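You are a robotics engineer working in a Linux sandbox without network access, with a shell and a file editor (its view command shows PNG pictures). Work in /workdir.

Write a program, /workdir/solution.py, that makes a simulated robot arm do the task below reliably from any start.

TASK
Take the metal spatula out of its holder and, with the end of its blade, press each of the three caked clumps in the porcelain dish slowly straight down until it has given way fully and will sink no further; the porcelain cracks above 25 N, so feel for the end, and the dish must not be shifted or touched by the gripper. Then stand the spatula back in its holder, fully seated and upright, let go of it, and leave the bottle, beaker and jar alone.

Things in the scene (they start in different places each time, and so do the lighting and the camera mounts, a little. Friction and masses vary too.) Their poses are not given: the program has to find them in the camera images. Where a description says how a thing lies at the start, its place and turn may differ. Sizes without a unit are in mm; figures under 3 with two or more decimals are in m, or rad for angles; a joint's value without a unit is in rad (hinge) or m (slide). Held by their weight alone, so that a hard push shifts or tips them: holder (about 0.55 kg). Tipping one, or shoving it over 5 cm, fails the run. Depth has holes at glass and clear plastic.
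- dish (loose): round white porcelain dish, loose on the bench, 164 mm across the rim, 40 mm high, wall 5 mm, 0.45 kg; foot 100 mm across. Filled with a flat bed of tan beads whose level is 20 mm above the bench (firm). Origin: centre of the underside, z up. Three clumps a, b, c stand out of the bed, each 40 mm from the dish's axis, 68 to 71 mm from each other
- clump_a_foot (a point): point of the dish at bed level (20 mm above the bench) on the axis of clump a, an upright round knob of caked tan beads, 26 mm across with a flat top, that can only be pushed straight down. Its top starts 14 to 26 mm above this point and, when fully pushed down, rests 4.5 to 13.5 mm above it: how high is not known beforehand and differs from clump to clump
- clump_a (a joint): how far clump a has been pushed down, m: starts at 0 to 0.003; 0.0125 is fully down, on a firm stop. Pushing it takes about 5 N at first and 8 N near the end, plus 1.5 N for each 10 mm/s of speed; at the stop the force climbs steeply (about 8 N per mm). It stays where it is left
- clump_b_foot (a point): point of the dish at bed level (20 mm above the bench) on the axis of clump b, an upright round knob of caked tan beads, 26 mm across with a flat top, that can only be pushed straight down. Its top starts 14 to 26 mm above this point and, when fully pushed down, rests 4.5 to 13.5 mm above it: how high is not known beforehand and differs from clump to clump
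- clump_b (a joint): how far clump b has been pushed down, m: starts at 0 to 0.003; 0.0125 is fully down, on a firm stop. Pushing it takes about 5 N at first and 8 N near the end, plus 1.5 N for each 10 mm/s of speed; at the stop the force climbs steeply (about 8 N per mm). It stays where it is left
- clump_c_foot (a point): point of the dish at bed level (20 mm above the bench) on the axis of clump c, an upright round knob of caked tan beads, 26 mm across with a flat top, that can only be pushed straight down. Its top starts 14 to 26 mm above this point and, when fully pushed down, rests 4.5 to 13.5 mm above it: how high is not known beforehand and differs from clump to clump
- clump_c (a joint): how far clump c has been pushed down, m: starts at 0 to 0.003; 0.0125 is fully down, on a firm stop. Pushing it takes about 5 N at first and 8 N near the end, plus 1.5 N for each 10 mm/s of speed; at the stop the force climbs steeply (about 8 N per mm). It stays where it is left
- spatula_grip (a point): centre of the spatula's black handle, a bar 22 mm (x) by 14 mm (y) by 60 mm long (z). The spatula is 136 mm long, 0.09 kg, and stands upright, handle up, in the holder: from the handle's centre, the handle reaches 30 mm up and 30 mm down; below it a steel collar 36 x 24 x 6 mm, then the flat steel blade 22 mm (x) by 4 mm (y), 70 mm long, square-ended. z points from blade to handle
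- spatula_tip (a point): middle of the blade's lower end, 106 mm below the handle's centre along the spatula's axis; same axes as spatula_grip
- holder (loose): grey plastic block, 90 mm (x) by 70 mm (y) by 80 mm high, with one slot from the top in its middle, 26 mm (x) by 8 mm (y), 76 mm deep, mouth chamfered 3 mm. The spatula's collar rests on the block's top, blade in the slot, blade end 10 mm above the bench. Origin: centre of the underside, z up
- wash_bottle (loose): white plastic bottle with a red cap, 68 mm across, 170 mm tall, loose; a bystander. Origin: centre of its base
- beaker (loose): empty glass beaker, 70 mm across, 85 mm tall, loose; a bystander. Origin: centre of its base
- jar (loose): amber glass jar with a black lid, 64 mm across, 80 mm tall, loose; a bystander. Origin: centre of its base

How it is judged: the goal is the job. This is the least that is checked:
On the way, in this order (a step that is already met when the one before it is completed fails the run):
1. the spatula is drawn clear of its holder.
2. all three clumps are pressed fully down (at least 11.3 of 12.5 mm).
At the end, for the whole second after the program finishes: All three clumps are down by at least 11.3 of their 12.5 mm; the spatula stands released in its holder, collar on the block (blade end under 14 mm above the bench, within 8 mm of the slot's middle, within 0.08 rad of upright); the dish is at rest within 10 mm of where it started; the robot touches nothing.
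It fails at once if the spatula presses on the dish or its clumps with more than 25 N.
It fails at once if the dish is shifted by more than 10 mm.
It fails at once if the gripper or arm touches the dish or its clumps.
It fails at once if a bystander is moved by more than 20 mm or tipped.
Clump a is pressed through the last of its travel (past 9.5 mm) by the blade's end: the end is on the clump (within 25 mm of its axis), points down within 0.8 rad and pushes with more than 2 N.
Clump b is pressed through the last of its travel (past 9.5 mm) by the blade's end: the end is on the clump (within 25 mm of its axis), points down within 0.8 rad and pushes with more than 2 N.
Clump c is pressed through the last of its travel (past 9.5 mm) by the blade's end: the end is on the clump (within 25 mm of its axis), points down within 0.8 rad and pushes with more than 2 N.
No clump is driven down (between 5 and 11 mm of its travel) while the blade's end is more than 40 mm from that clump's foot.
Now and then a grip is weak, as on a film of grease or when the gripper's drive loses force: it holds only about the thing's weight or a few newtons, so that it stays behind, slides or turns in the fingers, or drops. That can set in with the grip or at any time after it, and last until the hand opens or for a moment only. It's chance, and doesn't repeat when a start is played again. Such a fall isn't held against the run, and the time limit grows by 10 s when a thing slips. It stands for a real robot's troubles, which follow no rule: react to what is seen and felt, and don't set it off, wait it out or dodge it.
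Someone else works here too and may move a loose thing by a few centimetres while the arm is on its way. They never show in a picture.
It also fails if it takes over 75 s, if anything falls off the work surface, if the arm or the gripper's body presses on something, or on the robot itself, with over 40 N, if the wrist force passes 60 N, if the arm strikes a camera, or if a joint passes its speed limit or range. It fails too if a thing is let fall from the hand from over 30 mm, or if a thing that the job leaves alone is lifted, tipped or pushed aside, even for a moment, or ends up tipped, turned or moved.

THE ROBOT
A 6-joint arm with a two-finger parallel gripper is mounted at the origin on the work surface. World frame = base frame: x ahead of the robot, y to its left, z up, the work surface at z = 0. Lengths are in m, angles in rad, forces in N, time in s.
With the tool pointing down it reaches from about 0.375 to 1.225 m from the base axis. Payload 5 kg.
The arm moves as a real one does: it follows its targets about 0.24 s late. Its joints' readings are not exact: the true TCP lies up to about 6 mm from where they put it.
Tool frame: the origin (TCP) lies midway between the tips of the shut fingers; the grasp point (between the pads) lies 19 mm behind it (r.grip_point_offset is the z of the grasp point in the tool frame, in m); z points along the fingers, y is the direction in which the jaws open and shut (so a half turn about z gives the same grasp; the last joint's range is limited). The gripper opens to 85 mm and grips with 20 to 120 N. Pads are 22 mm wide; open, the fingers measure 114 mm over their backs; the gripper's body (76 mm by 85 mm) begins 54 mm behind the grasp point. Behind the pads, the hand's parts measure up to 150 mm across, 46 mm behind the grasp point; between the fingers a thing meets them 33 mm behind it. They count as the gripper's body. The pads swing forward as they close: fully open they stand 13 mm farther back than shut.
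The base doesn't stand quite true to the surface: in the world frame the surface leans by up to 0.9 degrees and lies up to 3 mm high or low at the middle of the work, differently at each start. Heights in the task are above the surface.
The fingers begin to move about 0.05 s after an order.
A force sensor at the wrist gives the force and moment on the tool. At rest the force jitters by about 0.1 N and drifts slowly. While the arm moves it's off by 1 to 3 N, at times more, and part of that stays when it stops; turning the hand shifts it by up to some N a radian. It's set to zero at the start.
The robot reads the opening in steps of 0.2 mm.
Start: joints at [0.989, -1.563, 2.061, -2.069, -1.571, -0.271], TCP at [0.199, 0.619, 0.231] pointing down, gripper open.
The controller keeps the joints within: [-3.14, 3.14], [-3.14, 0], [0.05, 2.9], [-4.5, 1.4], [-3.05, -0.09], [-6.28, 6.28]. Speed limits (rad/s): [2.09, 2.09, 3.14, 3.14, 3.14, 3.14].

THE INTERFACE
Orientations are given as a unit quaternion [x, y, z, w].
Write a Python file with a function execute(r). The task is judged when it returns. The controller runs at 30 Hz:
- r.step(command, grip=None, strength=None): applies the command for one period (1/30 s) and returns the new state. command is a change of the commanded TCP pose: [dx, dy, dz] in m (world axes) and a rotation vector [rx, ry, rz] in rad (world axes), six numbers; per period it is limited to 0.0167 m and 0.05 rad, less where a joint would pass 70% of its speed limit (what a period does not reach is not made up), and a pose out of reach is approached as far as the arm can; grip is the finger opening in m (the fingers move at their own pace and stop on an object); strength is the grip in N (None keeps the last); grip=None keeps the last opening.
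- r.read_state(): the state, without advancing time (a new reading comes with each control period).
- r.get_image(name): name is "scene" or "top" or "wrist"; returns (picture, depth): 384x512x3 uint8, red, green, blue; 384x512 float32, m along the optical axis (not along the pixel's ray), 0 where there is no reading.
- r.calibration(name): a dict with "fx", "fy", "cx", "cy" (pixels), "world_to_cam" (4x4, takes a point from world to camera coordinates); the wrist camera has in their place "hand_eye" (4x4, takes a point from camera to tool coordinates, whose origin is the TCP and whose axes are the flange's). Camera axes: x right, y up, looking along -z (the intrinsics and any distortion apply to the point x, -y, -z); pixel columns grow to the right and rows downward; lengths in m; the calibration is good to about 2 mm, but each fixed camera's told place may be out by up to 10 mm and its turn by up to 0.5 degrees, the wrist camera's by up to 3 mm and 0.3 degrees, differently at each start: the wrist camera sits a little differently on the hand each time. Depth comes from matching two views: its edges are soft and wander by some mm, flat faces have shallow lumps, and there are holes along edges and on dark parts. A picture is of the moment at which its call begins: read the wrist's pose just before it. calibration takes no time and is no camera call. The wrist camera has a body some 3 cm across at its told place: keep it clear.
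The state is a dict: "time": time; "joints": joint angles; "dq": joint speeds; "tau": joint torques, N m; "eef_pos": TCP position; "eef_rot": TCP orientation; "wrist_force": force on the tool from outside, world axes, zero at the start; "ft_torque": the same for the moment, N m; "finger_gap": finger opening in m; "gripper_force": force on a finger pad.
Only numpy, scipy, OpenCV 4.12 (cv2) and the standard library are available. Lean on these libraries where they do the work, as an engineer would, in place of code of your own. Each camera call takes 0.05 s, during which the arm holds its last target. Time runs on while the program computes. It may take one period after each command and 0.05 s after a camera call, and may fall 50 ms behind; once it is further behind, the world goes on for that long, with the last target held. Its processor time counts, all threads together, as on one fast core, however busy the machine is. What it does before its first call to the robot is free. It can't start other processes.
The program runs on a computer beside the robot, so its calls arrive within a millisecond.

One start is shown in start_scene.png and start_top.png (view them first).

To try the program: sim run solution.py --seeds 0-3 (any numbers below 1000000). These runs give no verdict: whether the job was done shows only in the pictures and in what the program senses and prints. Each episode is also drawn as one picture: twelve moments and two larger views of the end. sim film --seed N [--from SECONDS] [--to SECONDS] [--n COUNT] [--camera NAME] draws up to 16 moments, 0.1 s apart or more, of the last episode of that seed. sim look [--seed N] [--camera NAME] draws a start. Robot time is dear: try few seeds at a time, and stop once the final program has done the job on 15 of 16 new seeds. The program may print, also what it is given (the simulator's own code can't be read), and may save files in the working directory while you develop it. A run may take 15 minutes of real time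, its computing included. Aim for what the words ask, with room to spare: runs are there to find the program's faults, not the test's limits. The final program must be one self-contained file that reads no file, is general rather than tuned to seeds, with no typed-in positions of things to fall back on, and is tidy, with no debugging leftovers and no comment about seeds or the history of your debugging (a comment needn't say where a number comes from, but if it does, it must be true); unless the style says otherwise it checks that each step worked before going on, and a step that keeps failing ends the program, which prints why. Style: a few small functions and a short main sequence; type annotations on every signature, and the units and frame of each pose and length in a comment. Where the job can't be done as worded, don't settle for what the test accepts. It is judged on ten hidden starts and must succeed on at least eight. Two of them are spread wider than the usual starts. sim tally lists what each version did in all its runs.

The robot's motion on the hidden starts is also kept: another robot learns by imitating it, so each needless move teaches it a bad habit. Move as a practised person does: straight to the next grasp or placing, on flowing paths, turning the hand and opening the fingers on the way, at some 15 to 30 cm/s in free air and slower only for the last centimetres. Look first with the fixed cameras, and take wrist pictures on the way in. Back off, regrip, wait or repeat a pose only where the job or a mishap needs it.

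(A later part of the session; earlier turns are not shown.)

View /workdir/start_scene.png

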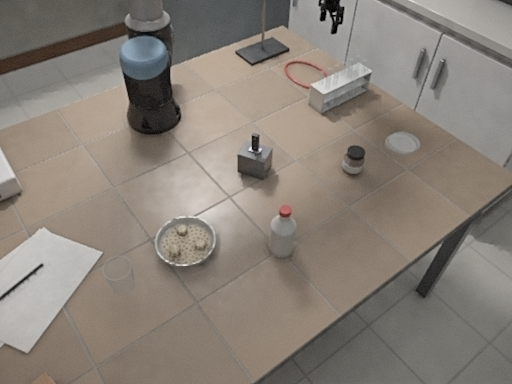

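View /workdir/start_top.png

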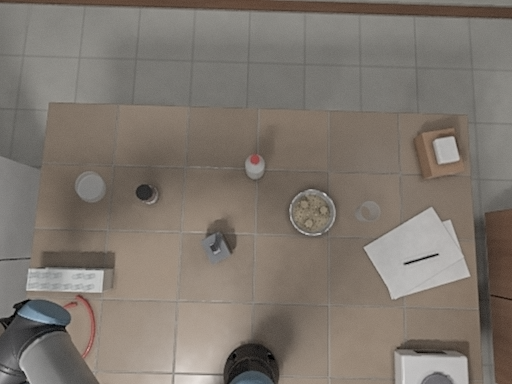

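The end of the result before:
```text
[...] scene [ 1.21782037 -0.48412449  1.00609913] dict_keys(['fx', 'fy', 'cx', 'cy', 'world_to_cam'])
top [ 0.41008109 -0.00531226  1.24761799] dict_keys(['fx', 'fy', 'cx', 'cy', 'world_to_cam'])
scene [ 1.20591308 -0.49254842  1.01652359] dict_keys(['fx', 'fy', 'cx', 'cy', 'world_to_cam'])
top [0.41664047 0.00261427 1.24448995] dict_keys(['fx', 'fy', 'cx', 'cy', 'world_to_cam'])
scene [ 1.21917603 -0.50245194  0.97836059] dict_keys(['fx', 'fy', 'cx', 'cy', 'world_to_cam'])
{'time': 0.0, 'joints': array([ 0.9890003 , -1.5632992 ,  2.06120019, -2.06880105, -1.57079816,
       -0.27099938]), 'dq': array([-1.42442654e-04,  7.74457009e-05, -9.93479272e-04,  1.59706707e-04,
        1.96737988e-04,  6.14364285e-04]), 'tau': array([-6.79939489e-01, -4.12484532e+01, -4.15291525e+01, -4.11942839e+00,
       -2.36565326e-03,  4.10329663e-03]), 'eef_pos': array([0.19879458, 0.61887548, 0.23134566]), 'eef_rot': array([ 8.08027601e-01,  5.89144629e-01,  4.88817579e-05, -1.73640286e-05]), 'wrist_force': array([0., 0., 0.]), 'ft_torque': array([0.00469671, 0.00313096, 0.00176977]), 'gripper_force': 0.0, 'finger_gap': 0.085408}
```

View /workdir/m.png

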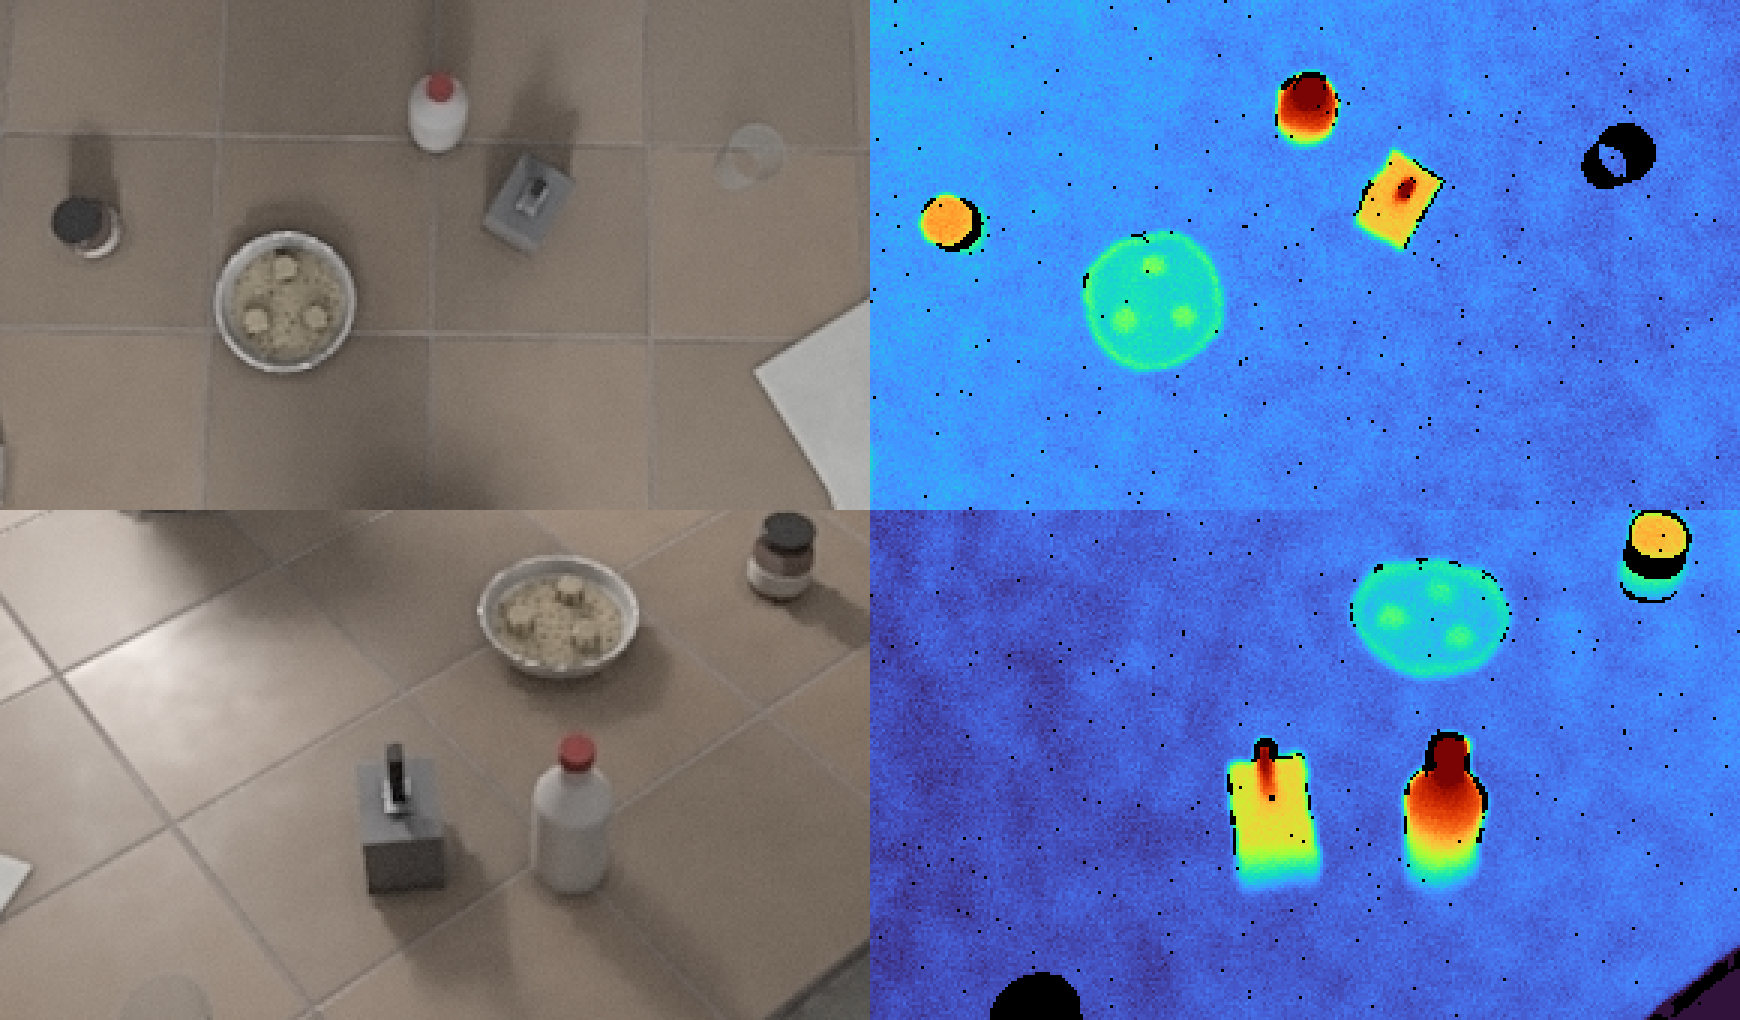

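```bash
cd /workdir; cat > exp.py <<'E'
import pickle,time,numpy as np,cv2
from scipy.spatial.transform import Rotation as R
def cloud(c,d,T):
    v,u=np.mgrid[:384,:512]
    P=np.stack([(u-c['cx'])/c['fx']*d,-(v-c['cy'])/c['fy']*d,-d],-1)
    return P@T[:3,:3].T+T[:3,3]
def execute(r):
    c=r.calibration('top');im,d=r.get_image('top');P=cloud(c,d,np.linalg.inv(c['world_to_cam']))
    ok=(d>0)&(P[...,0]>.4)&(P[...,0]<.98)&(abs(P[...,1])<.5)
    Q=P[ok&(abs(P[...,2])<.03)][::7]
    for t in(.03,.008,.005):
        A=np.c_[Q[:,:2],np.ones(len(Q))];w=np.linalg.lstsq(A,Q[:,2],rcond=None)[0];Q=Q[abs(A@w-Q[:,2])<t]
    h=P[...,2]-P[...,:2]@w[:2]-w[2]
    m=cv2.morphologyEx((ok&(h>.012)).astype('u1'),cv2.MORPH_CLOSE,np.ones((3,3)))
    n,L=cv2.connectedComponents(m)
    for i in range(1,n):
        s=(L==i)&ok
        if s.sum()<100:continue
        hh=h[s];print(P[s].mean(0),s.sum(),np.percentile(hh,[50,99]))
        if s.sum()>1200 and np.median(hh)<.04: dish=P[s][:,:2].mean(0);ds=s
        if abs(np.median(hh)-.08)<.01 and hh.max()>.11:
            (cx,cy),(a,b),t=cv2.minAreaRect(P[s&(abs(h-.08)<.008)][:,:2].astype('f4'));t=np.radians(t+(90 if a<b else 0));hold=np.array([cx,cy]);hy=(t+np.pi/2)%np.pi-np.pi/2
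    s=r.read_state();S=dict(p=s['eef_pos'].copy(),yaw=2*np.arctan2(s['eef_rot'][1],s['eef_rot'][0]),v=np.zeros(3));log=[];pics=[]
    def step(dp,dy=0,**k):
        s=r.step([*dp,0,0,dy],**k);S['p']=S['p']+dp;S['yaw']+=dy;log.append((S['p'].copy(),s));return s
    def snap(tag):
        s=r.read_state();pics.append((tag,s)+tuple(r.get_image('wrist')));return pics[-1]
    def go(g,yaw,sp=.25,every=0,**k):
        p0=S['p'].copy();y0=S['yaw'];n=int(max(np.linalg.norm(g-p0)/sp*1.5,.4)*30)
        for i in range(1,n+1):
            u=i/n;u=u*u*(3-2*u);step(p0+(g-p0)*u-S['p'],y0+(yaw-y0)*u-S['yaw'],**k)
            if every and i%every==0:snap('move')
    def wait(n,**k):
        for _ in range(n):step(np.zeros(3),**k)
    wc=r.calibration('wrist')
    def wcloud(p):
        T=np.eye(4);T[:3,:3]=R.from_quat(p[1]['eef_rot']).as_matrix();T[:3,3]=p[1]['eef_pos'];return cloud(wc,p[3],T@wc['hand_eye'])
    try:
        go(np.r_[hold,.22],hy,every=14,grip=.05);wait(15);p=snap('above');W=wcloud(p)
        s=(p[3]>0)&(abs(W[...,2]-.08)<.012)&(np.linalg.norm(W[...,:2]-hold,axis=-1)<.08)
        z0=np.median(W[s][:,2])-.08
        s=(p[3]>0)&(abs(W[...,2]-z0-.146)<.006)&(np.linalg.norm(W[...,:2]-hold,axis=-1)<.04)
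        h2=W[s][:,:2].mean(0);print(hold,h2,z0,s.sum(),hy);off=h2-hold
        go(np.r_[h2,.17],hy);wait(10);snap('low')
        g=np.r_[h2,z0+.102];go(g,hy,.1);wait(10);snap('pre');wait(25,grip=0.,strength=80);snap('grip')
        go(g+[0,0,.1],hy,.15);wait(10);snap('lift')
        go(np.r_[dish+off,.2],hy,every=14);wait(15);p=snap('dish');W=wcloud(p)
        rr=np.linalg.norm(P[...,:2]-dish,axis=-1);hb=cv2.blur(h,(3,3));i=np.argmax(np.where(ds&(rr<.05),hb,0));cl=P.reshape(-1,3)[i,:2]+off
        go(np.r_[cl,z0+.145],hy,.15);wait(10);snap('clump');f0=r.read_state()['wrist_force'][2]
        for i in range(400):
            s=step(np.array([0,0,-.005/30]))
            if s['wrist_force'][2]-f0>12:break
        wait(15);snap('pressed')
        go(np.r_[cl,.2],hy,.15);snap('after');go(g+[0,0,.1],hy,every=14);wait(15);snap('back')
        f0=r.read_state()['wrist_force'][2]
        for i in range(110):
            s=step(np.array([0,0,-.03/30]))
            if s['wrist_force'][2]-f0>5 or S['p'][2]<g[2]:break
        wait(10);snap('seated');wait(15,grip=.05);go(g+[0,0,.08],hy);wait(10);snap('end')
    finally:
        pickle.dump((log,pics,wc),open(f'data/e{time.time_ns()}.pk','wb'))
E
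sim run exp.py --seeds 1
cat > v2.py <<'E'
import pickle,glob,cv2,numpy as np
log,pics,wc=pickle.load(open(sorted(glob.glob('data/e*'))[-1],'rb'))
ims=[]
for t,s,im,d in pics:
    im=im[...,::-1].copy();cv2.putText(im,f"{t} {s['time']:.1f}",(5,20),0,.6,(0,255,0),2);ims.append(im)
while len(ims)%4:ims.append(ims[0]*0)
cv2.imwrite('m.png',np.vstack([np.hstack(ims[i:i+4]) for i in range(0,len(ims),4)]))
E
python3 v2.py
```

View /workdir/m.png

```text
seed 1: ran (31.32 s)
  peaks (forces smoothed over 0.04 s; joint_speed as a share of its limit): {'wrist_N': 27.83, 'joint_speed': 0.23}
  printed:
    [ 0.71011811 -0.02794207  0.09504926] 445 [0.10806138 0.17149211]
    [0.58996567 0.25376946 0.07264308] 689 [0.07704879 0.14345443]
    [0.5941436  0.41225899 0.0686083 ] 268 [0.07748901 0.08350507]
    [ 0.52426668 -0.22184177  0.0213544 ] 1689 [0.02121774 0.03827793]
    [0.59380871 0.25687018] [0.60427634 0.24524893] 0.0040387419503567085 905 -0.09475833422027335
seed 1 drawn, picture: /workdir/pics/film_7_1.png
1 run
```

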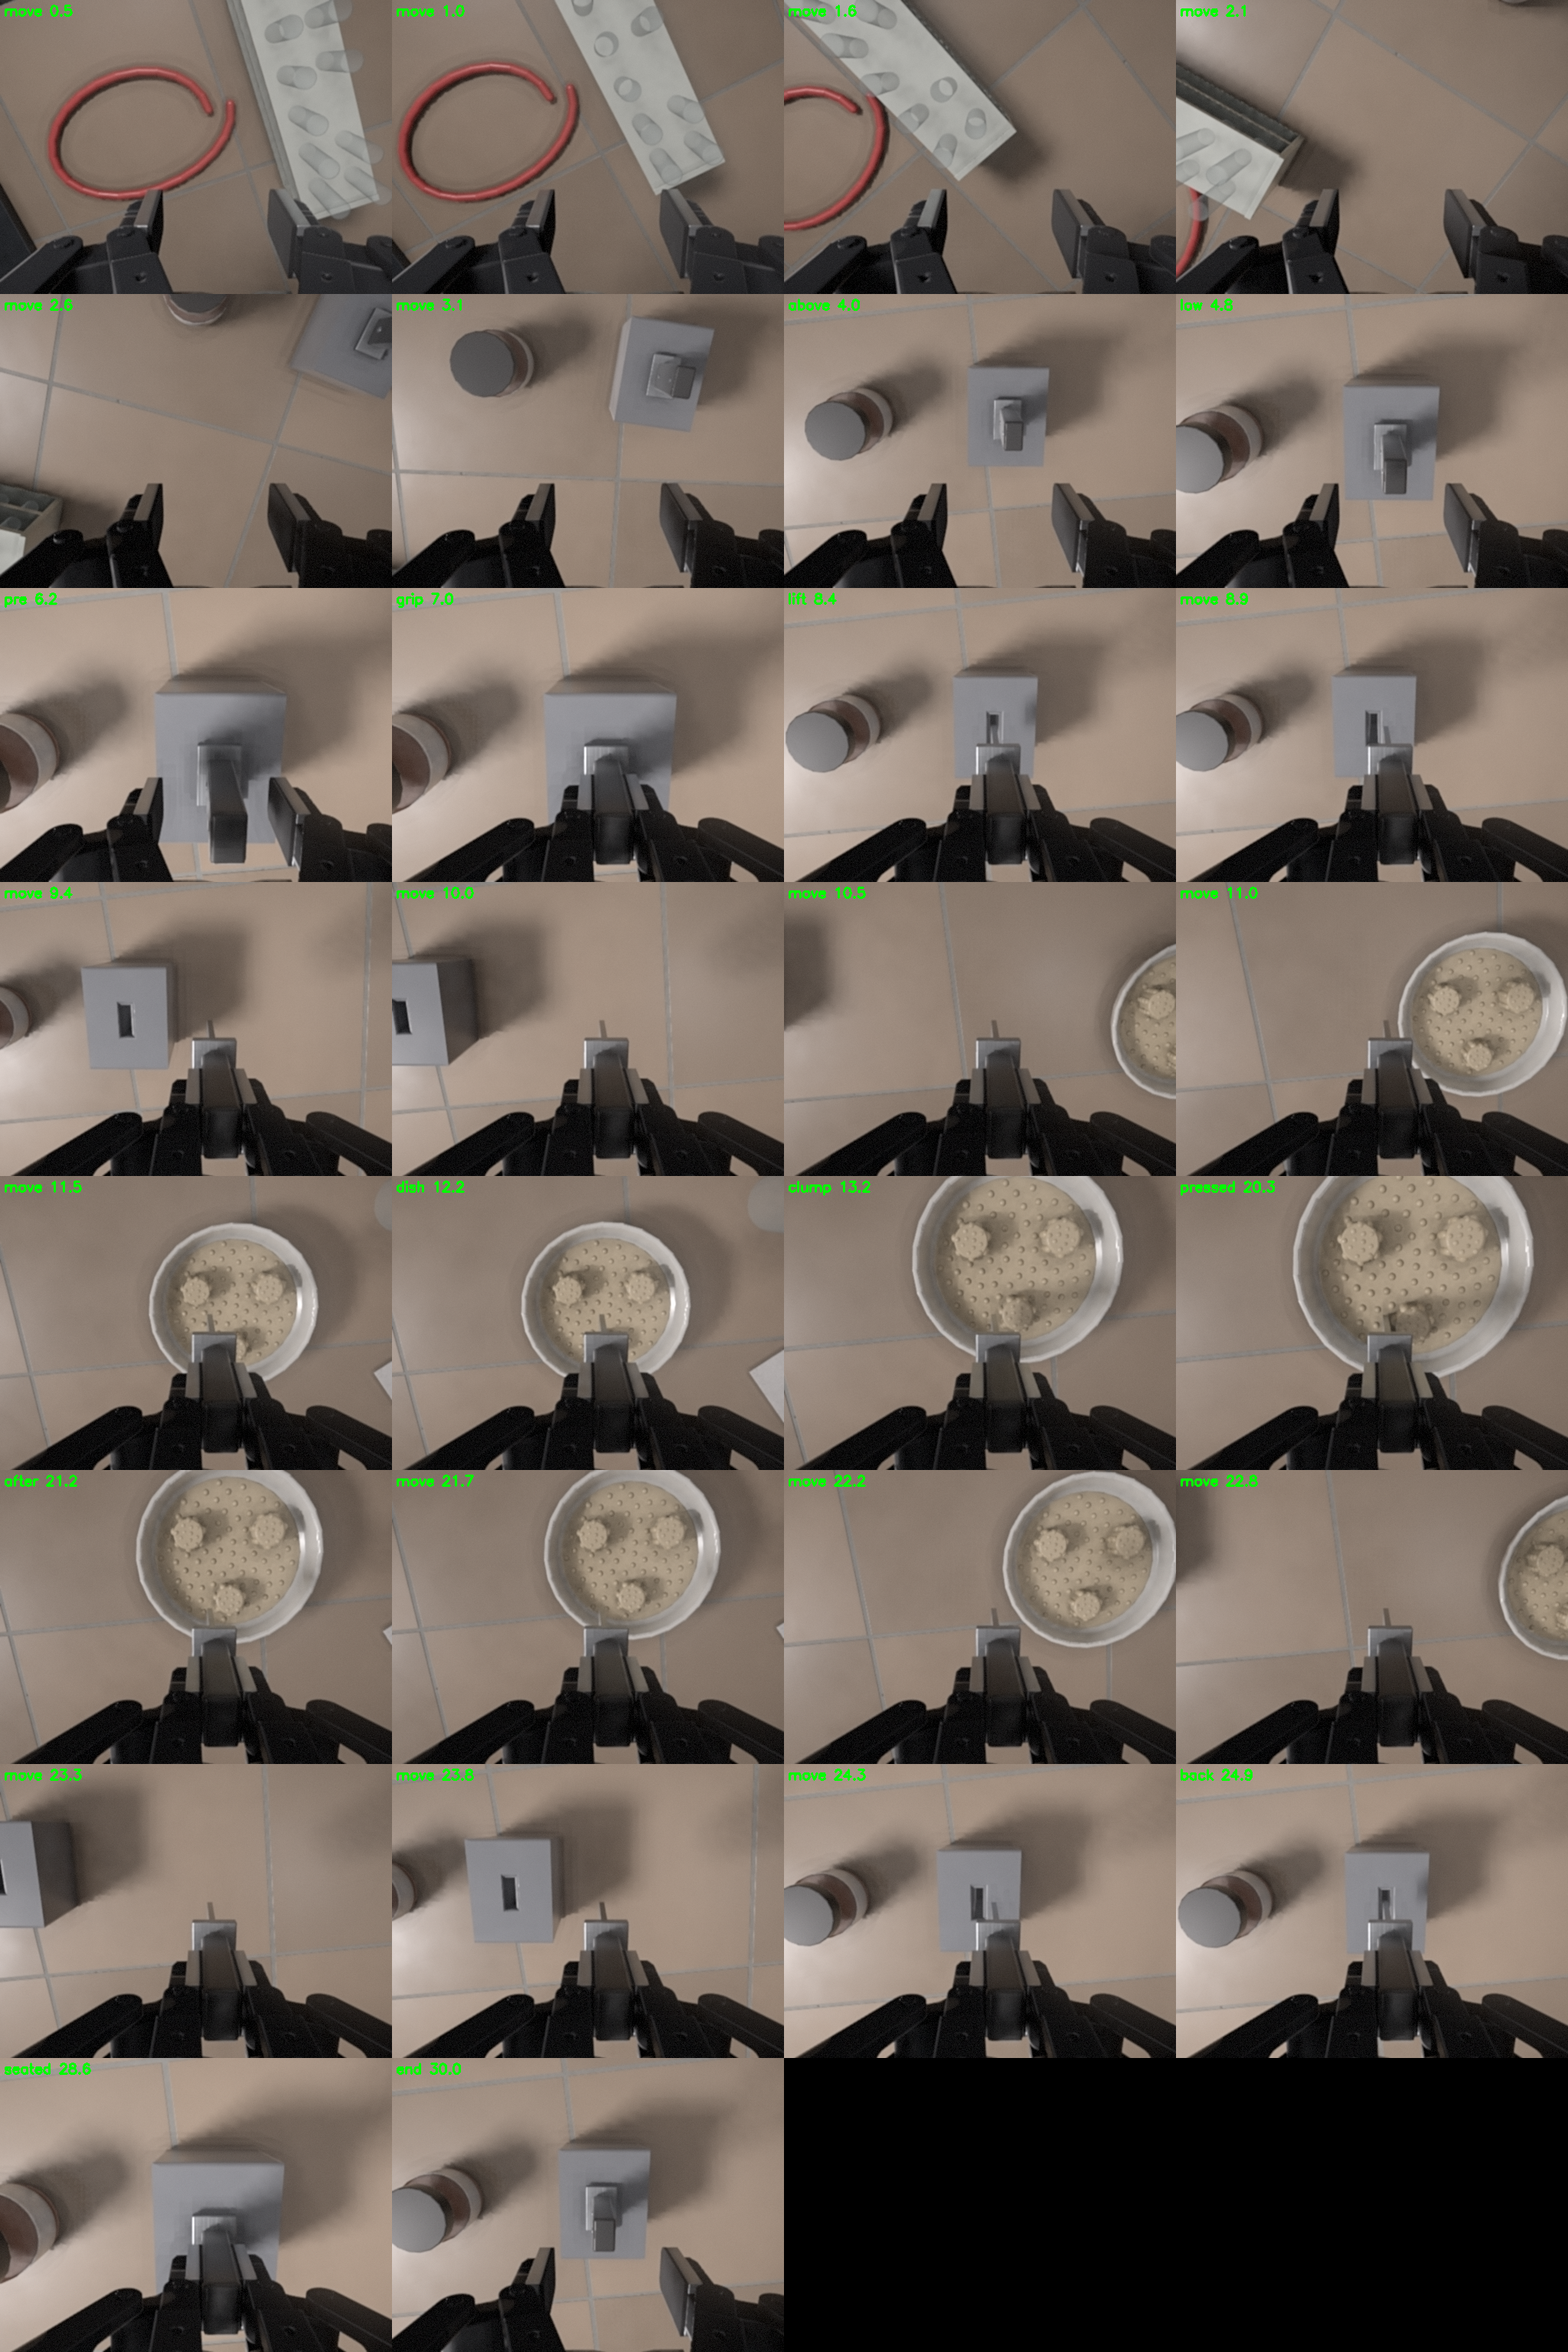

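```bash
cd /workdir; cat > v3.py <<'E'
import pickle,glob,cv2,numpy as np
from exp import cloud,R
np.set_printoptions(precision=2,suppress=True,linewidth=200)
log,pics,wc=pickle.load(open(sorted(glob.glob('data/e*'))[-1],'rb'))
for i,(p,s) in enumerate(log):
    t=s['time']
    if i%8==0 or 19.5<t<20.5 or 6.2<t<7: print(f"{t:.2f}",p*1000,(s['eef_pos']-p)*1000,s['wrist_force'],s['ft_torque'],round(s['finger_gap']*1000,1),round(s['gripper_force'],1))
o=[]
for tag,s,im,d in pics:
    if tag in('above','pre','lift','dish','clump','back'):
        T=np.eye(4);T[:3,:3]=R.from_quat(s['eef_rot']).as_matrix();T[:3,3]=s['eef_pos'];P=cloud(wc,d,T@wc['hand_eye'])
        top=.06 if tag in('dish','clump') else .25
        h=cv2.applyColorMap(np.clip((P[...,2])/top*255,0,255).astype('u1'),cv2.COLORMAP_TURBO);h[d==0]=0
        o.append(np.vstack([im[...,::-1],h]))
cv2.imwrite('m.png',np.vstack([np.hstack(o[:3]),np.hstack(o[3:])]))
E
python3 v3.py
```

View /workdir/m.png

```text
0.08 [198.92 618.76 231.34] [-0.13  0.12  0.  ] [-0.05  0.07 -0.07] [-0. -0.  0.] 85.4 0.0
0.35 [208.56 609.93 231.07] [-8.13  7.45  0.24] [-0.08  0.63  0.04] [ 0.04  0.03 -0.  ] 51.7 0.0
0.67 [231.57 588.84 230.4 ] [-16.42  15.14   0.48] [-0.26  0.51 -0.69] [0.01 0.01 0.  ] 49.9 0.0
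0.93 [265.21 558.01 229.44] [-28.03  25.97   0.84] [-1.    0.48 -0.49] [0.03 0.04 0.  ] 49.9 0.0
1.25 [306.73 519.96 228.25] [-31.54  29.38   0.96] [-0.31  0.5   0.22] [ 0.04  0.04 -0.  ] 49.9 0.0
1.52 [353.4  477.19 226.91] [-39.36  36.87   1.19] [-0.04 -0.34  0.39] [0.01 0.02 0.  ] 49.9 0.0
1.83 [402.47 432.22 225.5 ] [-39.16  36.68   1.16] [-0.41  0.79  1.44] [0.03 0.05 0.  ] 49.9 0.0
2.15 [451.2  387.56 224.1 ] [-32.54  30.93   0.97] [ 0.78  1.05 -0.48] [-0.08 -0.09  0.  ] 49.9 0.0
2.42 [496.84 345.74 222.79] [-37.73  35.43   1.12] [-0.32 -0.72  0.81] [ 0.01  0.01 -0.  ] 49.9 0.0
2.73 [536.65 309.25 221.64] [-28.    26.46   0.85] [-0.3  -0.46  0.58] [-0.05 -0.03  0.  ] 49.9 0.0
3.00 [567.89 280.62 220.74] [-26.56  24.89   0.81] [-1.03 -0.21 -0.24] [-0.03 -0.01 -0.  ] 49.9 0.0
3.32 [587.81 262.36 220.17] [-15.04  14.04   0.45] [-0.58  0.25 -0.26] [-0.03 -0.01  0.  ] 49.9 0.0
3.58 [593.81 256.87 220.  ] [-5.6   5.24  0.17] [-0.31  0.04 -0.74] [-0.04 -0.03  0.01] 49.9 0.0
3.85 [593.81 256.87 220.  ] [-0.62  0.58  0.01] [-0.3   0.61 -0.45] [-0.02 -0.    0.  ] 49.9 0.0
4.17 [594.58 256.01 216.3 ] [-0.81  0.89  3.7 ] [-0.61  0.52 -0.2 ] [-0.01  0.01  0.  ] 49.9 0.0
4.43 [603.5  246.11 173.7 ] [-6.44  7.67 32.77] [-0.36  0.14  0.83] [ 0.01  0.02 -0.  ] 49.9 0.0
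4.70 [604.28 245.25 170.  ] [-1.42  1.5   6.3 ] [ 0.04 -0.4  -1.1 ] [-0.04 -0.01  0.  ] 49.9 0.0
5.02 [604.28 245.25 166.46] [-0.09  0.09  3.86] [-0.33 -0.07  0.38] [-0.02  0.   -0.  ] 49.9 0.0
5.28 [604.28 245.25 144.83] [ 0.13  0.03 17.77] [-0.59 -0.02  0.  ] [-0.01  0.01  0.  ] 49.9 0.0
5.55 [604.28 245.25 118.72] [ 0.17  0.02 21.95] [0.22 0.05 0.36] [-0.01  0.01  0.01] 49.9 0.0
5.82 [604.28 245.25 106.04] [ 0.04 -0.   11.12] [-0.69  0.27 -0.79] [-0.01  0.    0.  ] 49.9 0.0
6.08 [604.28 245.25 106.04] [-0.06 -0.01  1.3 ] [0.04 0.07 0.17] [-0.02  0.01  0.01] 49.9 0.0
6.23 [604.28 245.25 106.04] [-0.02 -0.    0.34] [-0.6   0.44 -0.12] [-0.01  0.01  0.  ] 49.9 0.0
6.27 [604.28 245.25 106.04] [-0.01 -0.    0.25] [-0.74  0.37 -0.07] [-0.01  0.    0.01] 48.7 0.0
6.30 [604.28 245.25 106.04] [-0.01 -0.    0.19] [-0.64  0.34 -0.27] [-0.01  0.01  0.  ] 44.1 0.0
6.33 [604.28 245.25 106.04] [-0.01 -0.    0.14] [-0.83  0.5  -0.26] [-0.01  0.01  0.  ] 39.2 0.0
6.37 [604.28 245.25 106.04] [-0.01 -0.    0.1 ] [-0.82  0.27 -0.27] [-0.01  0.01 -0.  ] 34.2 0.0
6.40 [604.28 245.25 106.04] [-0.01  0.    0.08] [-0.81  0.34 -0.02] [-0.01  0.01 -0.  ] 29.2 0.0
6.43 [604.28 245.25 106.04] [-0.   -0.    0.06] [-0.69  0.54 -0.02] [-0.01  0.01 -0.  ] 24.2 0.0
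6.47 [604.28 245.25 106.04] [-0.   -0.    0.04] [-0.88 -1.26  0.85] [-0.52  0.01 -0.01] 19.2 0.9
6.50 [604.28 245.25 106.04] [ 0.01 -0.02  0.04] [-1.82 -3.66  3.55] [-1.36  0.22 -0.01] 14.3 5.8
6.53 [604.28 245.25 106.04] [ 0.1  -0.08  0.11] [-0.62  0.1   1.05] [-0.13 -0.06  0.  ] 13.2 78.4
6.57 [604.28 245.25 106.04] [ 0.09 -0.04  0.1 ] [-0.5  -0.13  1.19] [-0.21 -0.    0.  ] 13.2 78.4
6.60 [604.28 245.25 106.04] [ 0.09 -0.03  0.1 ] [-0.46 -0.06  1.13] [-0.2   0.01  0.  ] 13.2 78.4
6.63 [604.28 245.25 106.04] [ 0.09 -0.03  0.1 ] [-0.55 -0.12  1.23] [-0.22  0.02  0.  ] 13.2 78.4
6.67 [604.28 245.25 106.04] [ 0.09 -0.03  0.1 ] [-0.62 -0.21  1.46] [-0.21  0.03  0.  ] 13.2 78.4
6.70 [604.28 245.25 106.04] [ 0.09 -0.03  0.1 ] [-0.59 -0.2   1.3 ] [-0.22  0.04  0.  ] 13.2 78.4
6.73 [604.28 245.25 106.04] [ 0.1  -0.03  0.1 ] [-0.7  -0.2   1.37] [-0.22  0.04  0.01] 13.2 78.4
6.77 [604.28 245.25 106.04] [ 0.1  -0.03  0.1 ] [-0.58 -0.22  1.43] [-0.22  0.04 -0.  ] 13.2 78.4
6.80 [604.28 245.25 106.04] [ 0.1  -0.03  0.1 ] [-0.63 -0.15  1.25] [-0.22  0.04  0.  ] 13.2 78.4
6.83 [604.28 245.25 106.04] [ 0.09 -0.03  0.1 ] [-0.61 -0.23  1.36] [-0.22  0.04  0.  ] 13.2 78.4
6.87 [604.28 245.25 106.04] [ 0.09 -0.03  0.1 ] [-0.61 -0.18  1.36] [-0.22  0.05  0.01] 13.2 78.4
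6.90 [604.28 245.25 106.04] [ 0.09 -0.03  0.1 ] [-0.67 -0.17  1.41] [-0.22  0.04  0.  ] 13.2 78.4
6.93 [604.28 245.25 106.04] [ 0.1  -0.03  0.1 ] [-0.67 -0.11  1.35] [-0.22  0.05  0.01] 13.2 78.4
6.97 [604.28 245.25 106.04] [ 0.1  -0.03  0.1 ] [-0.56 -0.2   1.51] [-0.22  0.04  0.01] 13.2 78.4
7.25 [604.28 245.25 113.45] [-0.06 -0.02 -7.16] [-0.72  0.3  -1.54] [-0.02  0.02  0.  ] 13.2 78.4
7.52 [604.28 245.25 146.1 ] [ -0.17  -0.03 -26.99] [-0.7   0.12 -1.23] [-0.02 -0.   -0.  ] 13.2 78.4
7.78 [604.28 245.25 184.44] [  0.14   0.01 -32.6 ] [-0.66 -0.74 -0.66] [-0.01  0.01 -0.  ] 13.2 78.4
8.05 [604.28 245.25 205.71] [  0.27   0.04 -18.83] [-1.15  0.93 -1.32] [-0.01  0.01  0.  ] 13.2 78.4
8.32 [604.28 245.25 206.04] [ 0.1   0.02 -2.55] [-0.59 -0.14 -0.91] [-0.01  0.01 -0.01] 13.2 78.4
8.63 [603.61 240.69 205.98] [ 0.57  4.38 -0.2 ] [-0.63  0.58 -1.  ] [ 0.01  0.   -0.  ] 13.2 78.4
8.90 [600.08 216.38 205.67] [ 2.87 20.11  0.14] [-0.74  0.3  -1.59] [ 0.05 -0.   -0.  ] 13.2 78.4
9.22 [594.08 175.04 205.15] [ 4.88 33.13  0.35] [-0.09  0.92 -0.67] [ 0.06 -0.   -0.  ] 13.2 78.4
9.53 [586.25 121.14 204.47] [ 5.63 36.34  0.43] [-1.07 -0.11 -1.32] [-0.11  0.02  0.  ] 13.2 78.4
9.80 [577.24  59.14 203.69] [ 7.88 51.26  0.62] [-0.2   0.03  0.45] [0.03 0.   0.  ] 13.2 78.4
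10.12 [567.71  -6.48 202.86] [ 7.4  46.57  0.55] [-0.06 -0.27 -0.43] [-0.06  0.02  0.  ] 13.2 78.4
10.38 [558.3  -71.27 202.05] [ 8.62 54.85  0.63] [ 0.02  0.24 -0.93] [-0.    0.01  0.  ] 13.2 78.4
10.70 [ 549.65 -130.75  201.3 ] [ 7.15 45.44  0.49] [-0.49  0.22 -0.62] [0.01 0.02 0.01] 13.2 78.4
10.97 [ 542.43 -180.47  200.67] [ 6.77 43.01  0.46] [-0.25  0.55  0.12] [-0.05  0.02  0.01] 13.2 78.4
11.28 [ 537.28 -215.94  200.22] [ 4.41 28.68  0.27] [-0.26  0.57 -0.95] [-0.04  0.03 -0.01] 13.2 78.4
11.60 [ 534.84 -232.72  200.01] [ 1.72 11.26  0.05] [-1.16 -0.12 -1.36] [-0.11  0.04  0.  ] 13.2 78.4
11.87 [ 534.73 -233.46  200.  ] [ 0.21  1.7  -0.08] [-0.6  -0.24 -0.98] [-0.06  0.03 -0.  ] 13.2 78.4
12.13 [ 534.73 -233.46  200.  ] [-0.04  0.21 -0.1 ] [-0.3  -0.04 -1.15] [-0.03  0.02 -0.01] 13.2 78.4
12.45 [ 522.79 -228.96  186.79] [10.67 -4.04 11.78] [ 0.13  0.06 -0.26] [-0.05 -0.04 -0.  ] 13.2 78.4
12.72 [ 497.79 -219.54  159.14] [20.39 -7.8  22.43] [-0.78 -0.72  0.09] [-0.04 -0.   -0.01] 13.2 78.4
12.98 [ 488.66 -216.1   149.04] [ 8.   -3.03  8.7 ] [-0.28 -0.67 -1.29] [-0.01  0.09 -0.01] 13.2 78.4
13.25 [ 488.66 -216.1   149.04] [ 0.78 -0.25  0.83] [-0.09  0.68 -0.96] [-0.02  0.04  0.01] 13.2 78.4
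13.57 [ 488.66 -216.1   147.71] [-0.01  0.04  0.96] [-0.09  0.23 -0.82] [-0.03  0.02  0.  ] 13.2 78.4
13.83 [ 488.66 -216.1   146.37] [-0.06  0.06  1.06] [ 0.06  0.29 -1.44] [-0.02  0.03  0.  ] 13.2 78.4
14.10 [ 488.66 -216.1   145.04] [-0.06  0.06  1.07] [-0.45  0.47 -1.1 ] [-0.03  0.02  0.01] 13.2 78.4
14.37 [ 488.66 -216.1   143.71] [-0.06  0.06  1.07] [-0.62  0.3  -1.11] [-0.03  0.03  0.01] 13.2 78.4
14.63 [ 488.66 -216.1   142.37] [-0.07  0.06  1.07] [-0.28  0.38 -1.23] [-0.03  0.03  0.01] 13.2 78.4
14.90 [ 488.66 -216.1   141.04] [-0.06  0.06  1.08] [-0.39  0.46 -1.16] [-0.03  0.03  0.01] 13.2 78.4
15.17 [ 488.66 -216.1   139.71] [-0.07  0.06  1.07] [-0.57 -0.09 -1.04] [-0.03  0.02  0.  ] 13.2 78.4
15.43 [ 488.66 -216.1   138.37] [-0.07  0.06  1.07] [-0.29  0.03 -0.89] [-0.03  0.03 -0.  ] 13.2 78.4
15.70 [ 488.66 -216.1   137.04] [-0.07  0.06  1.08] [-0.57 -0.16 -1.4 ] [-0.03  0.03 -0.  ] 13.2 78.4
15.97 [ 488.66 -216.1   135.71] [-0.07  0.06  1.07] [-0.77  0.2  -1.07] [-0.03  0.03 -0.01] 13.2 78.4
16.23 [ 488.66 -216.1   134.37] [-0.07  0.06  1.08] [-0.65  0.13 -0.98] [-0.03  0.02 -0.  ] 13.2 78.4
16.50 [ 488.66 -216.1   133.04] [-0.07  0.06  1.08] [-0.53  0.04 -1.14] [-0.02  0.03 -0.  ] 13.2 78.4
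16.77 [ 488.66 -216.1   131.71] [-0.07  0.06  1.08] [-0.57  0.07 -0.93] [-0.03  0.02  0.  ] 13.2 78.4
17.03 [ 488.66 -216.1   130.37] [-0.07  0.06  1.08] [-0.39  0.01 -0.91] [-0.03  0.03 -0.  ] 13.2 78.4
17.30 [ 488.66 -216.1   129.04] [-0.07  0.06  1.08] [-0.51  0.25 -1.02] [-0.03  0.02 -0.  ] 13.2 78.4
17.57 [ 488.66 -216.1   127.71] [-0.07  0.06  1.08] [-0.42  0.26 -1.09] [-0.03  0.03 -0.  ] 13.2 78.4
17.83 [ 488.66 -216.1   126.37] [-0.07  0.06  1.08] [-0.35  0.71 -0.97] [-0.03  0.02  0.01] 13.2 78.4
18.10 [ 488.66 -216.1   125.04] [-0.07  0.06  1.08] [-0.24  0.32 -1.03] [-0.02  0.03 -0.  ] 13.2 78.4
18.37 [ 488.66 -216.1   123.71] [-0.07  0.06  1.08] [-0.26 -0.05 -0.83] [-0.03  0.02 -0.  ] 13.2 78.4
18.63 [ 488.66 -216.1   122.37] [-0.07  0.06  1.08] [-0.31  0.18 -1.09] [-0.03  0.02 -0.  ] 13.2 78.4
18.90 [ 488.66 -216.1   121.04] [-0.07  0.06  1.08] [-0.22 -0.22 -0.87] [-0.03  0.03 -0.  ] 13.2 78.4
19.17 [ 488.66 -216.1   119.71] [-0.07  0.06  1.08] [-0.5  -0.36 -0.95] [-0.03  0.02 -0.  ] 13.2 78.4
19.43 [ 488.66 -216.1   118.37] [-0.07  0.06  1.08] [-0.11 -0.03 -1.17] [-0.03  0.03 -0.01] 13.2 78.4
19.53 [ 488.66 -216.1   117.87] [-0.07  0.06  1.08] [-0.12 -0.29 -1.25] [-0.03  0.03 -0.  ] 13.2 78.4
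19.57 [ 488.66 -216.1   117.71] [-0.07  0.06  1.08] [-0.2  -0.13 -1.18] [-0.03  0.03 -0.  ] 13.2 78.4
19.60 [ 488.66 -216.1   117.54] [-0.07  0.06  1.08] [-0.3  -0.09 -0.98] [-0.02  0.02  0.  ] 13.2 78.4
19.63 [ 488.66 -216.1   117.37] [-0.07  0.06  1.08] [-0.4  -0.04 -1.18] [-0.02  0.02 -0.  ] 13.2 78.4
19.67 [ 488.66 -216.1   117.21] [-0.07  0.06  1.08] [-0.69  0.09 -0.71] [-0.01  0.03  0.  ] 13.2 78.4
19.70 [ 488.66 -216.1   117.04] [-0.02  0.03  1.14] [-1.05  0.53  3.86] [ 0.27  0.2  -0.  ] 13.2 78.9
19.73 [ 488.66 -216.1   116.87] [ 0.07 -0.05  1.26] [-1.42  0.89  6.06] [ 0.37  0.37 -0.01] 13.2 79.2
19.77 [ 488.66 -216.1   116.71] [ 0.16 -0.13  1.38] [-1.67  1.15  8.27] [ 0.51  0.53 -0.01] 13.2 79.6
19.80 [ 488.66 -216.1   116.54] [ 0.25 -0.21  1.51] [-1.9   1.42 10.92] [ 0.66  0.68 -0.  ] 13.2 79.9
19.83 [ 488.66 -216.1   116.37] [ 0.34 -0.29  1.64] [-2.37  1.87 13.2 ] [0.78 0.82 0.  ] 13.2 80.3
19.87 [ 488.66 -216.1   116.37] [ 0.43 -0.37  1.6 ] [-2.7   2.13 15.48] [ 0.92  0.95 -0.  ] 13.2 80.6
19.90 [ 488.66 -216.1   116.37] [ 0.52 -0.44  1.56] [-3.16  2.59 17.85] [1.04 1.09 0.  ] 13.2 80.9
19.93 [ 488.66 -216.1   116.37] [ 0.6  -0.52  1.52] [-3.46  2.79 20.09] [1.16 1.21 0.01] 13.2 81.2
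19.97 [ 488.66 -216.1   116.37] [ 0.68 -0.59  1.49] [-3.55  3.23 21.68] [ 1.24  1.29 -0.  ] 13.2 81.5
20.00 [ 488.66 -216.1   116.37] [ 0.75 -0.65  1.47] [-3.81  3.34 22.87] [1.31 1.35 0.  ] 13.2 81.7
20.03 [ 488.66 -216.1   116.37] [ 0.8  -0.69  1.45] [-4.13  3.45 23.99] [1.4  1.45 0.01] 13.2 81.8
20.07 [ 488.66 -216.1   116.37] [ 0.84 -0.72  1.44] [-4.65  3.73 25.09] [1.52 1.58 0.01] 13.2 82.0
20.10 [ 488.66 -216.1   116.37] [ 0.86 -0.75  1.43] [-4.75  4.08 25.62] [1.61 1.67 0.01] 13.2 82.1
20.13 [ 488.66 -216.1   116.37] [ 0.88 -0.76  1.42] [-4.93  4.2  26.4 ] [1.67 1.74 0.01] 13.2 82.2
20.17 [ 488.66 -216.1   116.37] [ 0.9  -0.77  1.41] [-5.03  4.41 26.73] [1.72 1.79 0.01] 13.2 82.2
20.20 [ 488.66 -216.1   116.37] [ 0.91 -0.78  1.41] [-5.13  4.55 27.28] [1.76 1.83 0.01] 13.2 82.3
20.23 [ 488.66 -216.1   116.37] [ 0.92 -0.78  1.41] [-5.04  4.66 26.85] [1.66 1.78 0.01] 13.2 82.3
20.27 [ 488.66 -216.1   116.37] [ 0.95 -0.84  1.42] [-3.84  3.07 24.86] [1.2  1.4  0.01] 13.2 82.0
20.30 [ 488.66 -216.1   116.37] [ 0.96 -0.86  1.42] [-4.06  3.24 25.2 ] [1.29 1.43 0.01] 13.2 82.0
20.33 [ 488.66 -216.1   116.37] [ 0.97 -0.86  1.41] [-4.09  3.34 25.48] [1.32 1.45 0.02] 13.2 82.0
20.42 [ 488.66 -216.1   116.76] [ 0.98 -0.86  1.02] [-4.04  3.5  25.7 ] [1.36 1.48 0.01] 13.2 82.0
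20.45 [ 488.66 -216.1   117.89] [ 0.98 -0.86 -0.11] [-4.08  3.49 25.71] [1.36 1.48 0.01] 13.2 82.0
20.48 [ 488.66 -216.1   119.7 ] [ 0.98 -0.86 -1.9 ] [-4.06  3.3  25.06] [1.32 1.46 0.01] 13.2 82.0
20.55 [ 488.66 -216.1   125.07] [ 0.82 -0.74 -7.12] [-2.32  1.54 15.03] [0.67 0.86 0.01] 13.2 80.5
20.82 [ 488.66 -216.1   160.69] [ -0.11   0.08 -29.25] [-0.5  -0.05 -2.09] [-0.02  0.03  0.  ] 13.2 78.3
21.08 [ 488.66 -216.1   194.26] [  0.19  -0.18 -28.53] [-0.65 -0.31 -1.42] [-0.02  0.02  0.  ] 13.2 78.3
21.40 [ 489.4  -213.13  200.04] [-0.55 -3.01 -4.45] [-0.62 -0.25 -0.51] [-0.04  0.03  0.01] 13.2 78.3
21.67 [ 494.92 -191.11  200.33] [ -4.56 -18.2   -0.74] [-0.54 -0.31 -0.75] [-0.09  0.04  0.  ] 13.2 78.3
21.98 [ 504.85 -151.5   200.85] [ -7.73 -31.17  -0.52] [-0.76 -0.96 -1.1 ] [-0.1   0.05  0.  ] 13.2 78.3
22.25 [518.03 -98.9  201.53] [-10.85 -44.73  -0.68] [ 0.51 -0.16 -0.95] [-0.08  0.03 -0.  ] 13.2 78.3
22.57 [533.31 -37.93 202.33] [-12.07 -50.1   -0.74] [ 0.22  0.27 -1.16] [-0.09  0.03  0.01] 13.2 78.3
22.88 [549.53  26.78 203.18] [-10.51 -44.99  -0.64] [ 0.18  1.77 -1.03] [ 0.17 -0.04  0.01] 13.2 78.3
23.15 [565.53  90.63 204.01] [-12.87 -54.16  -0.72] [-0.39 -0.29 -1.7 ] [-0.05  0.03  0.  ] 13.2 78.3
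23.47 [580.15 149.   204.78] [-10.3  -43.55  -0.54] [-0.06 -0.19 -1.03] [-0.02  0.01  0.01] 13.2 78.3
23.73 [592.25 197.27 205.41] [ -9.98 -41.95  -0.51] [-1.07 -0.   -1.78] [-0.    0.01  0.  ] 13.2 78.3
24.05 [600.66 230.83 205.85] [ -6.44 -26.58  -0.31] [-0.59  0.46 -1.21] [-0.    0.02 -0.01] 13.2 78.3
24.32 [604.23 245.06 206.04] [ -3.21 -13.11  -0.23] [ 0.28 -0.42 -0.87] [ 0.04 -0.01 -0.  ] 13.2 78.3
24.63 [604.28 245.25 206.04] [-0.36 -1.15 -0.12] [-0.15  0.32 -1.36] [-0.   -0.01 -0.  ] 13.2 78.3
24.90 [604.28 245.25 206.04] [-0.12 -0.11 -0.11] [-0.28  0.21 -1.12] [-0.01  0.    0.  ] 13.2 78.3
25.22 [604.28 245.25 198.04] [-0.04 -0.    5.84] [-0.25  0.51 -0.63] [-0.02  0.    0.01] 13.2 78.3
25.48 [604.28 245.25 190.04] [-0.07 -0.    6.77] [-0.33  0.13 -1.2 ] [-0.02  0.01  0.  ] 13.2 78.3
25.75 [604.28 245.25 182.04] [-0.07 -0.    6.85] [-0.05  0.22 -1.32] [-0.01  0.    0.  ] 13.2 78.3
26.02 [604.28 245.25 174.04] [-0.08 -0.    6.86] [-0.36 -0.05 -0.82] [-0.02  0.   -0.  ] 13.2 78.3
26.28 [604.28 245.25 166.04] [-0.08 -0.    6.86] [-0.07 -0.13 -1.21] [-0.02  0.01 -0.  ] 13.2 78.3
26.55 [604.28 245.25 158.04] [-0.08 -0.    6.87] [-0.47 -0.22 -1.26] [-0.03  0.    0.  ] 13.2 78.3
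26.82 [604.28 245.25 150.04] [-0.08 -0.    6.87] [-0.54 -0.16 -0.9 ] [-0.02  0.   -0.  ] 13.2 78.3
27.08 [604.28 245.25 142.04] [-0.08 -0.    6.87] [-0.34  0.03 -0.9 ] [-0.02  0.01 -0.  ] 13.2 78.3
27.35 [604.28 245.25 134.04] [-0.08 -0.    6.87] [-0.49  0.25 -0.81] [-0.01  0.    0.01] 13.2 78.3
27.62 [604.28 245.25 126.04] [-0.08 -0.    6.87] [-0.26  0.31 -0.61] [-0.02  0.   -0.  ] 13.2 78.3
27.88 [604.28 245.25 118.04] [-0.08 -0.    6.87] [-0.26  0.19 -1.25] [-0.01  0.01  0.  ] 13.2 78.3
28.15 [604.28 245.25 110.04] [-0.08 -0.    6.87] [-0.1   0.6  -1.05] [-0.02  0.01  0.  ] 13.2 78.3
28.42 [604.28 245.25 106.04] [-0.11 -0.01  3.04] [-0.43 -0.27 -1.26] [-0.02  0.01 -0.01] 13.2 78.3
28.73 [604.28 245.25 106.04] [-0.11 -0.01  0.11] [-0.53 -0.05 -0.5 ] [-0.05  0.03  0.  ] 14.4 0.0
29.00 [604.28 245.25 106.04] [-0.    0.01  0.02] [-0.19  0.26 -0.06] [-0.02  0.    0.  ] 49.9 0.0
29.27 [604.28 245.25 115.48] [-0.01  0.   -9.4 ] [-0.21  0.21 -0.39] [-0.01  0.    0.01] 49.9 0.0
29.53 [604.28 245.25 176.59] [ -0.04  -0.03 -47.92] [ 0.08 -0.12 -1.4 ] [-0.01 -0.    0.  ] 49.9 0.0
29.80 [604.28 245.25 186.04] [  0.7    0.11 -11.17] [-0.49  0.    0.51] [-0.01  0.01 -0.  ] 49.9 0.0
```

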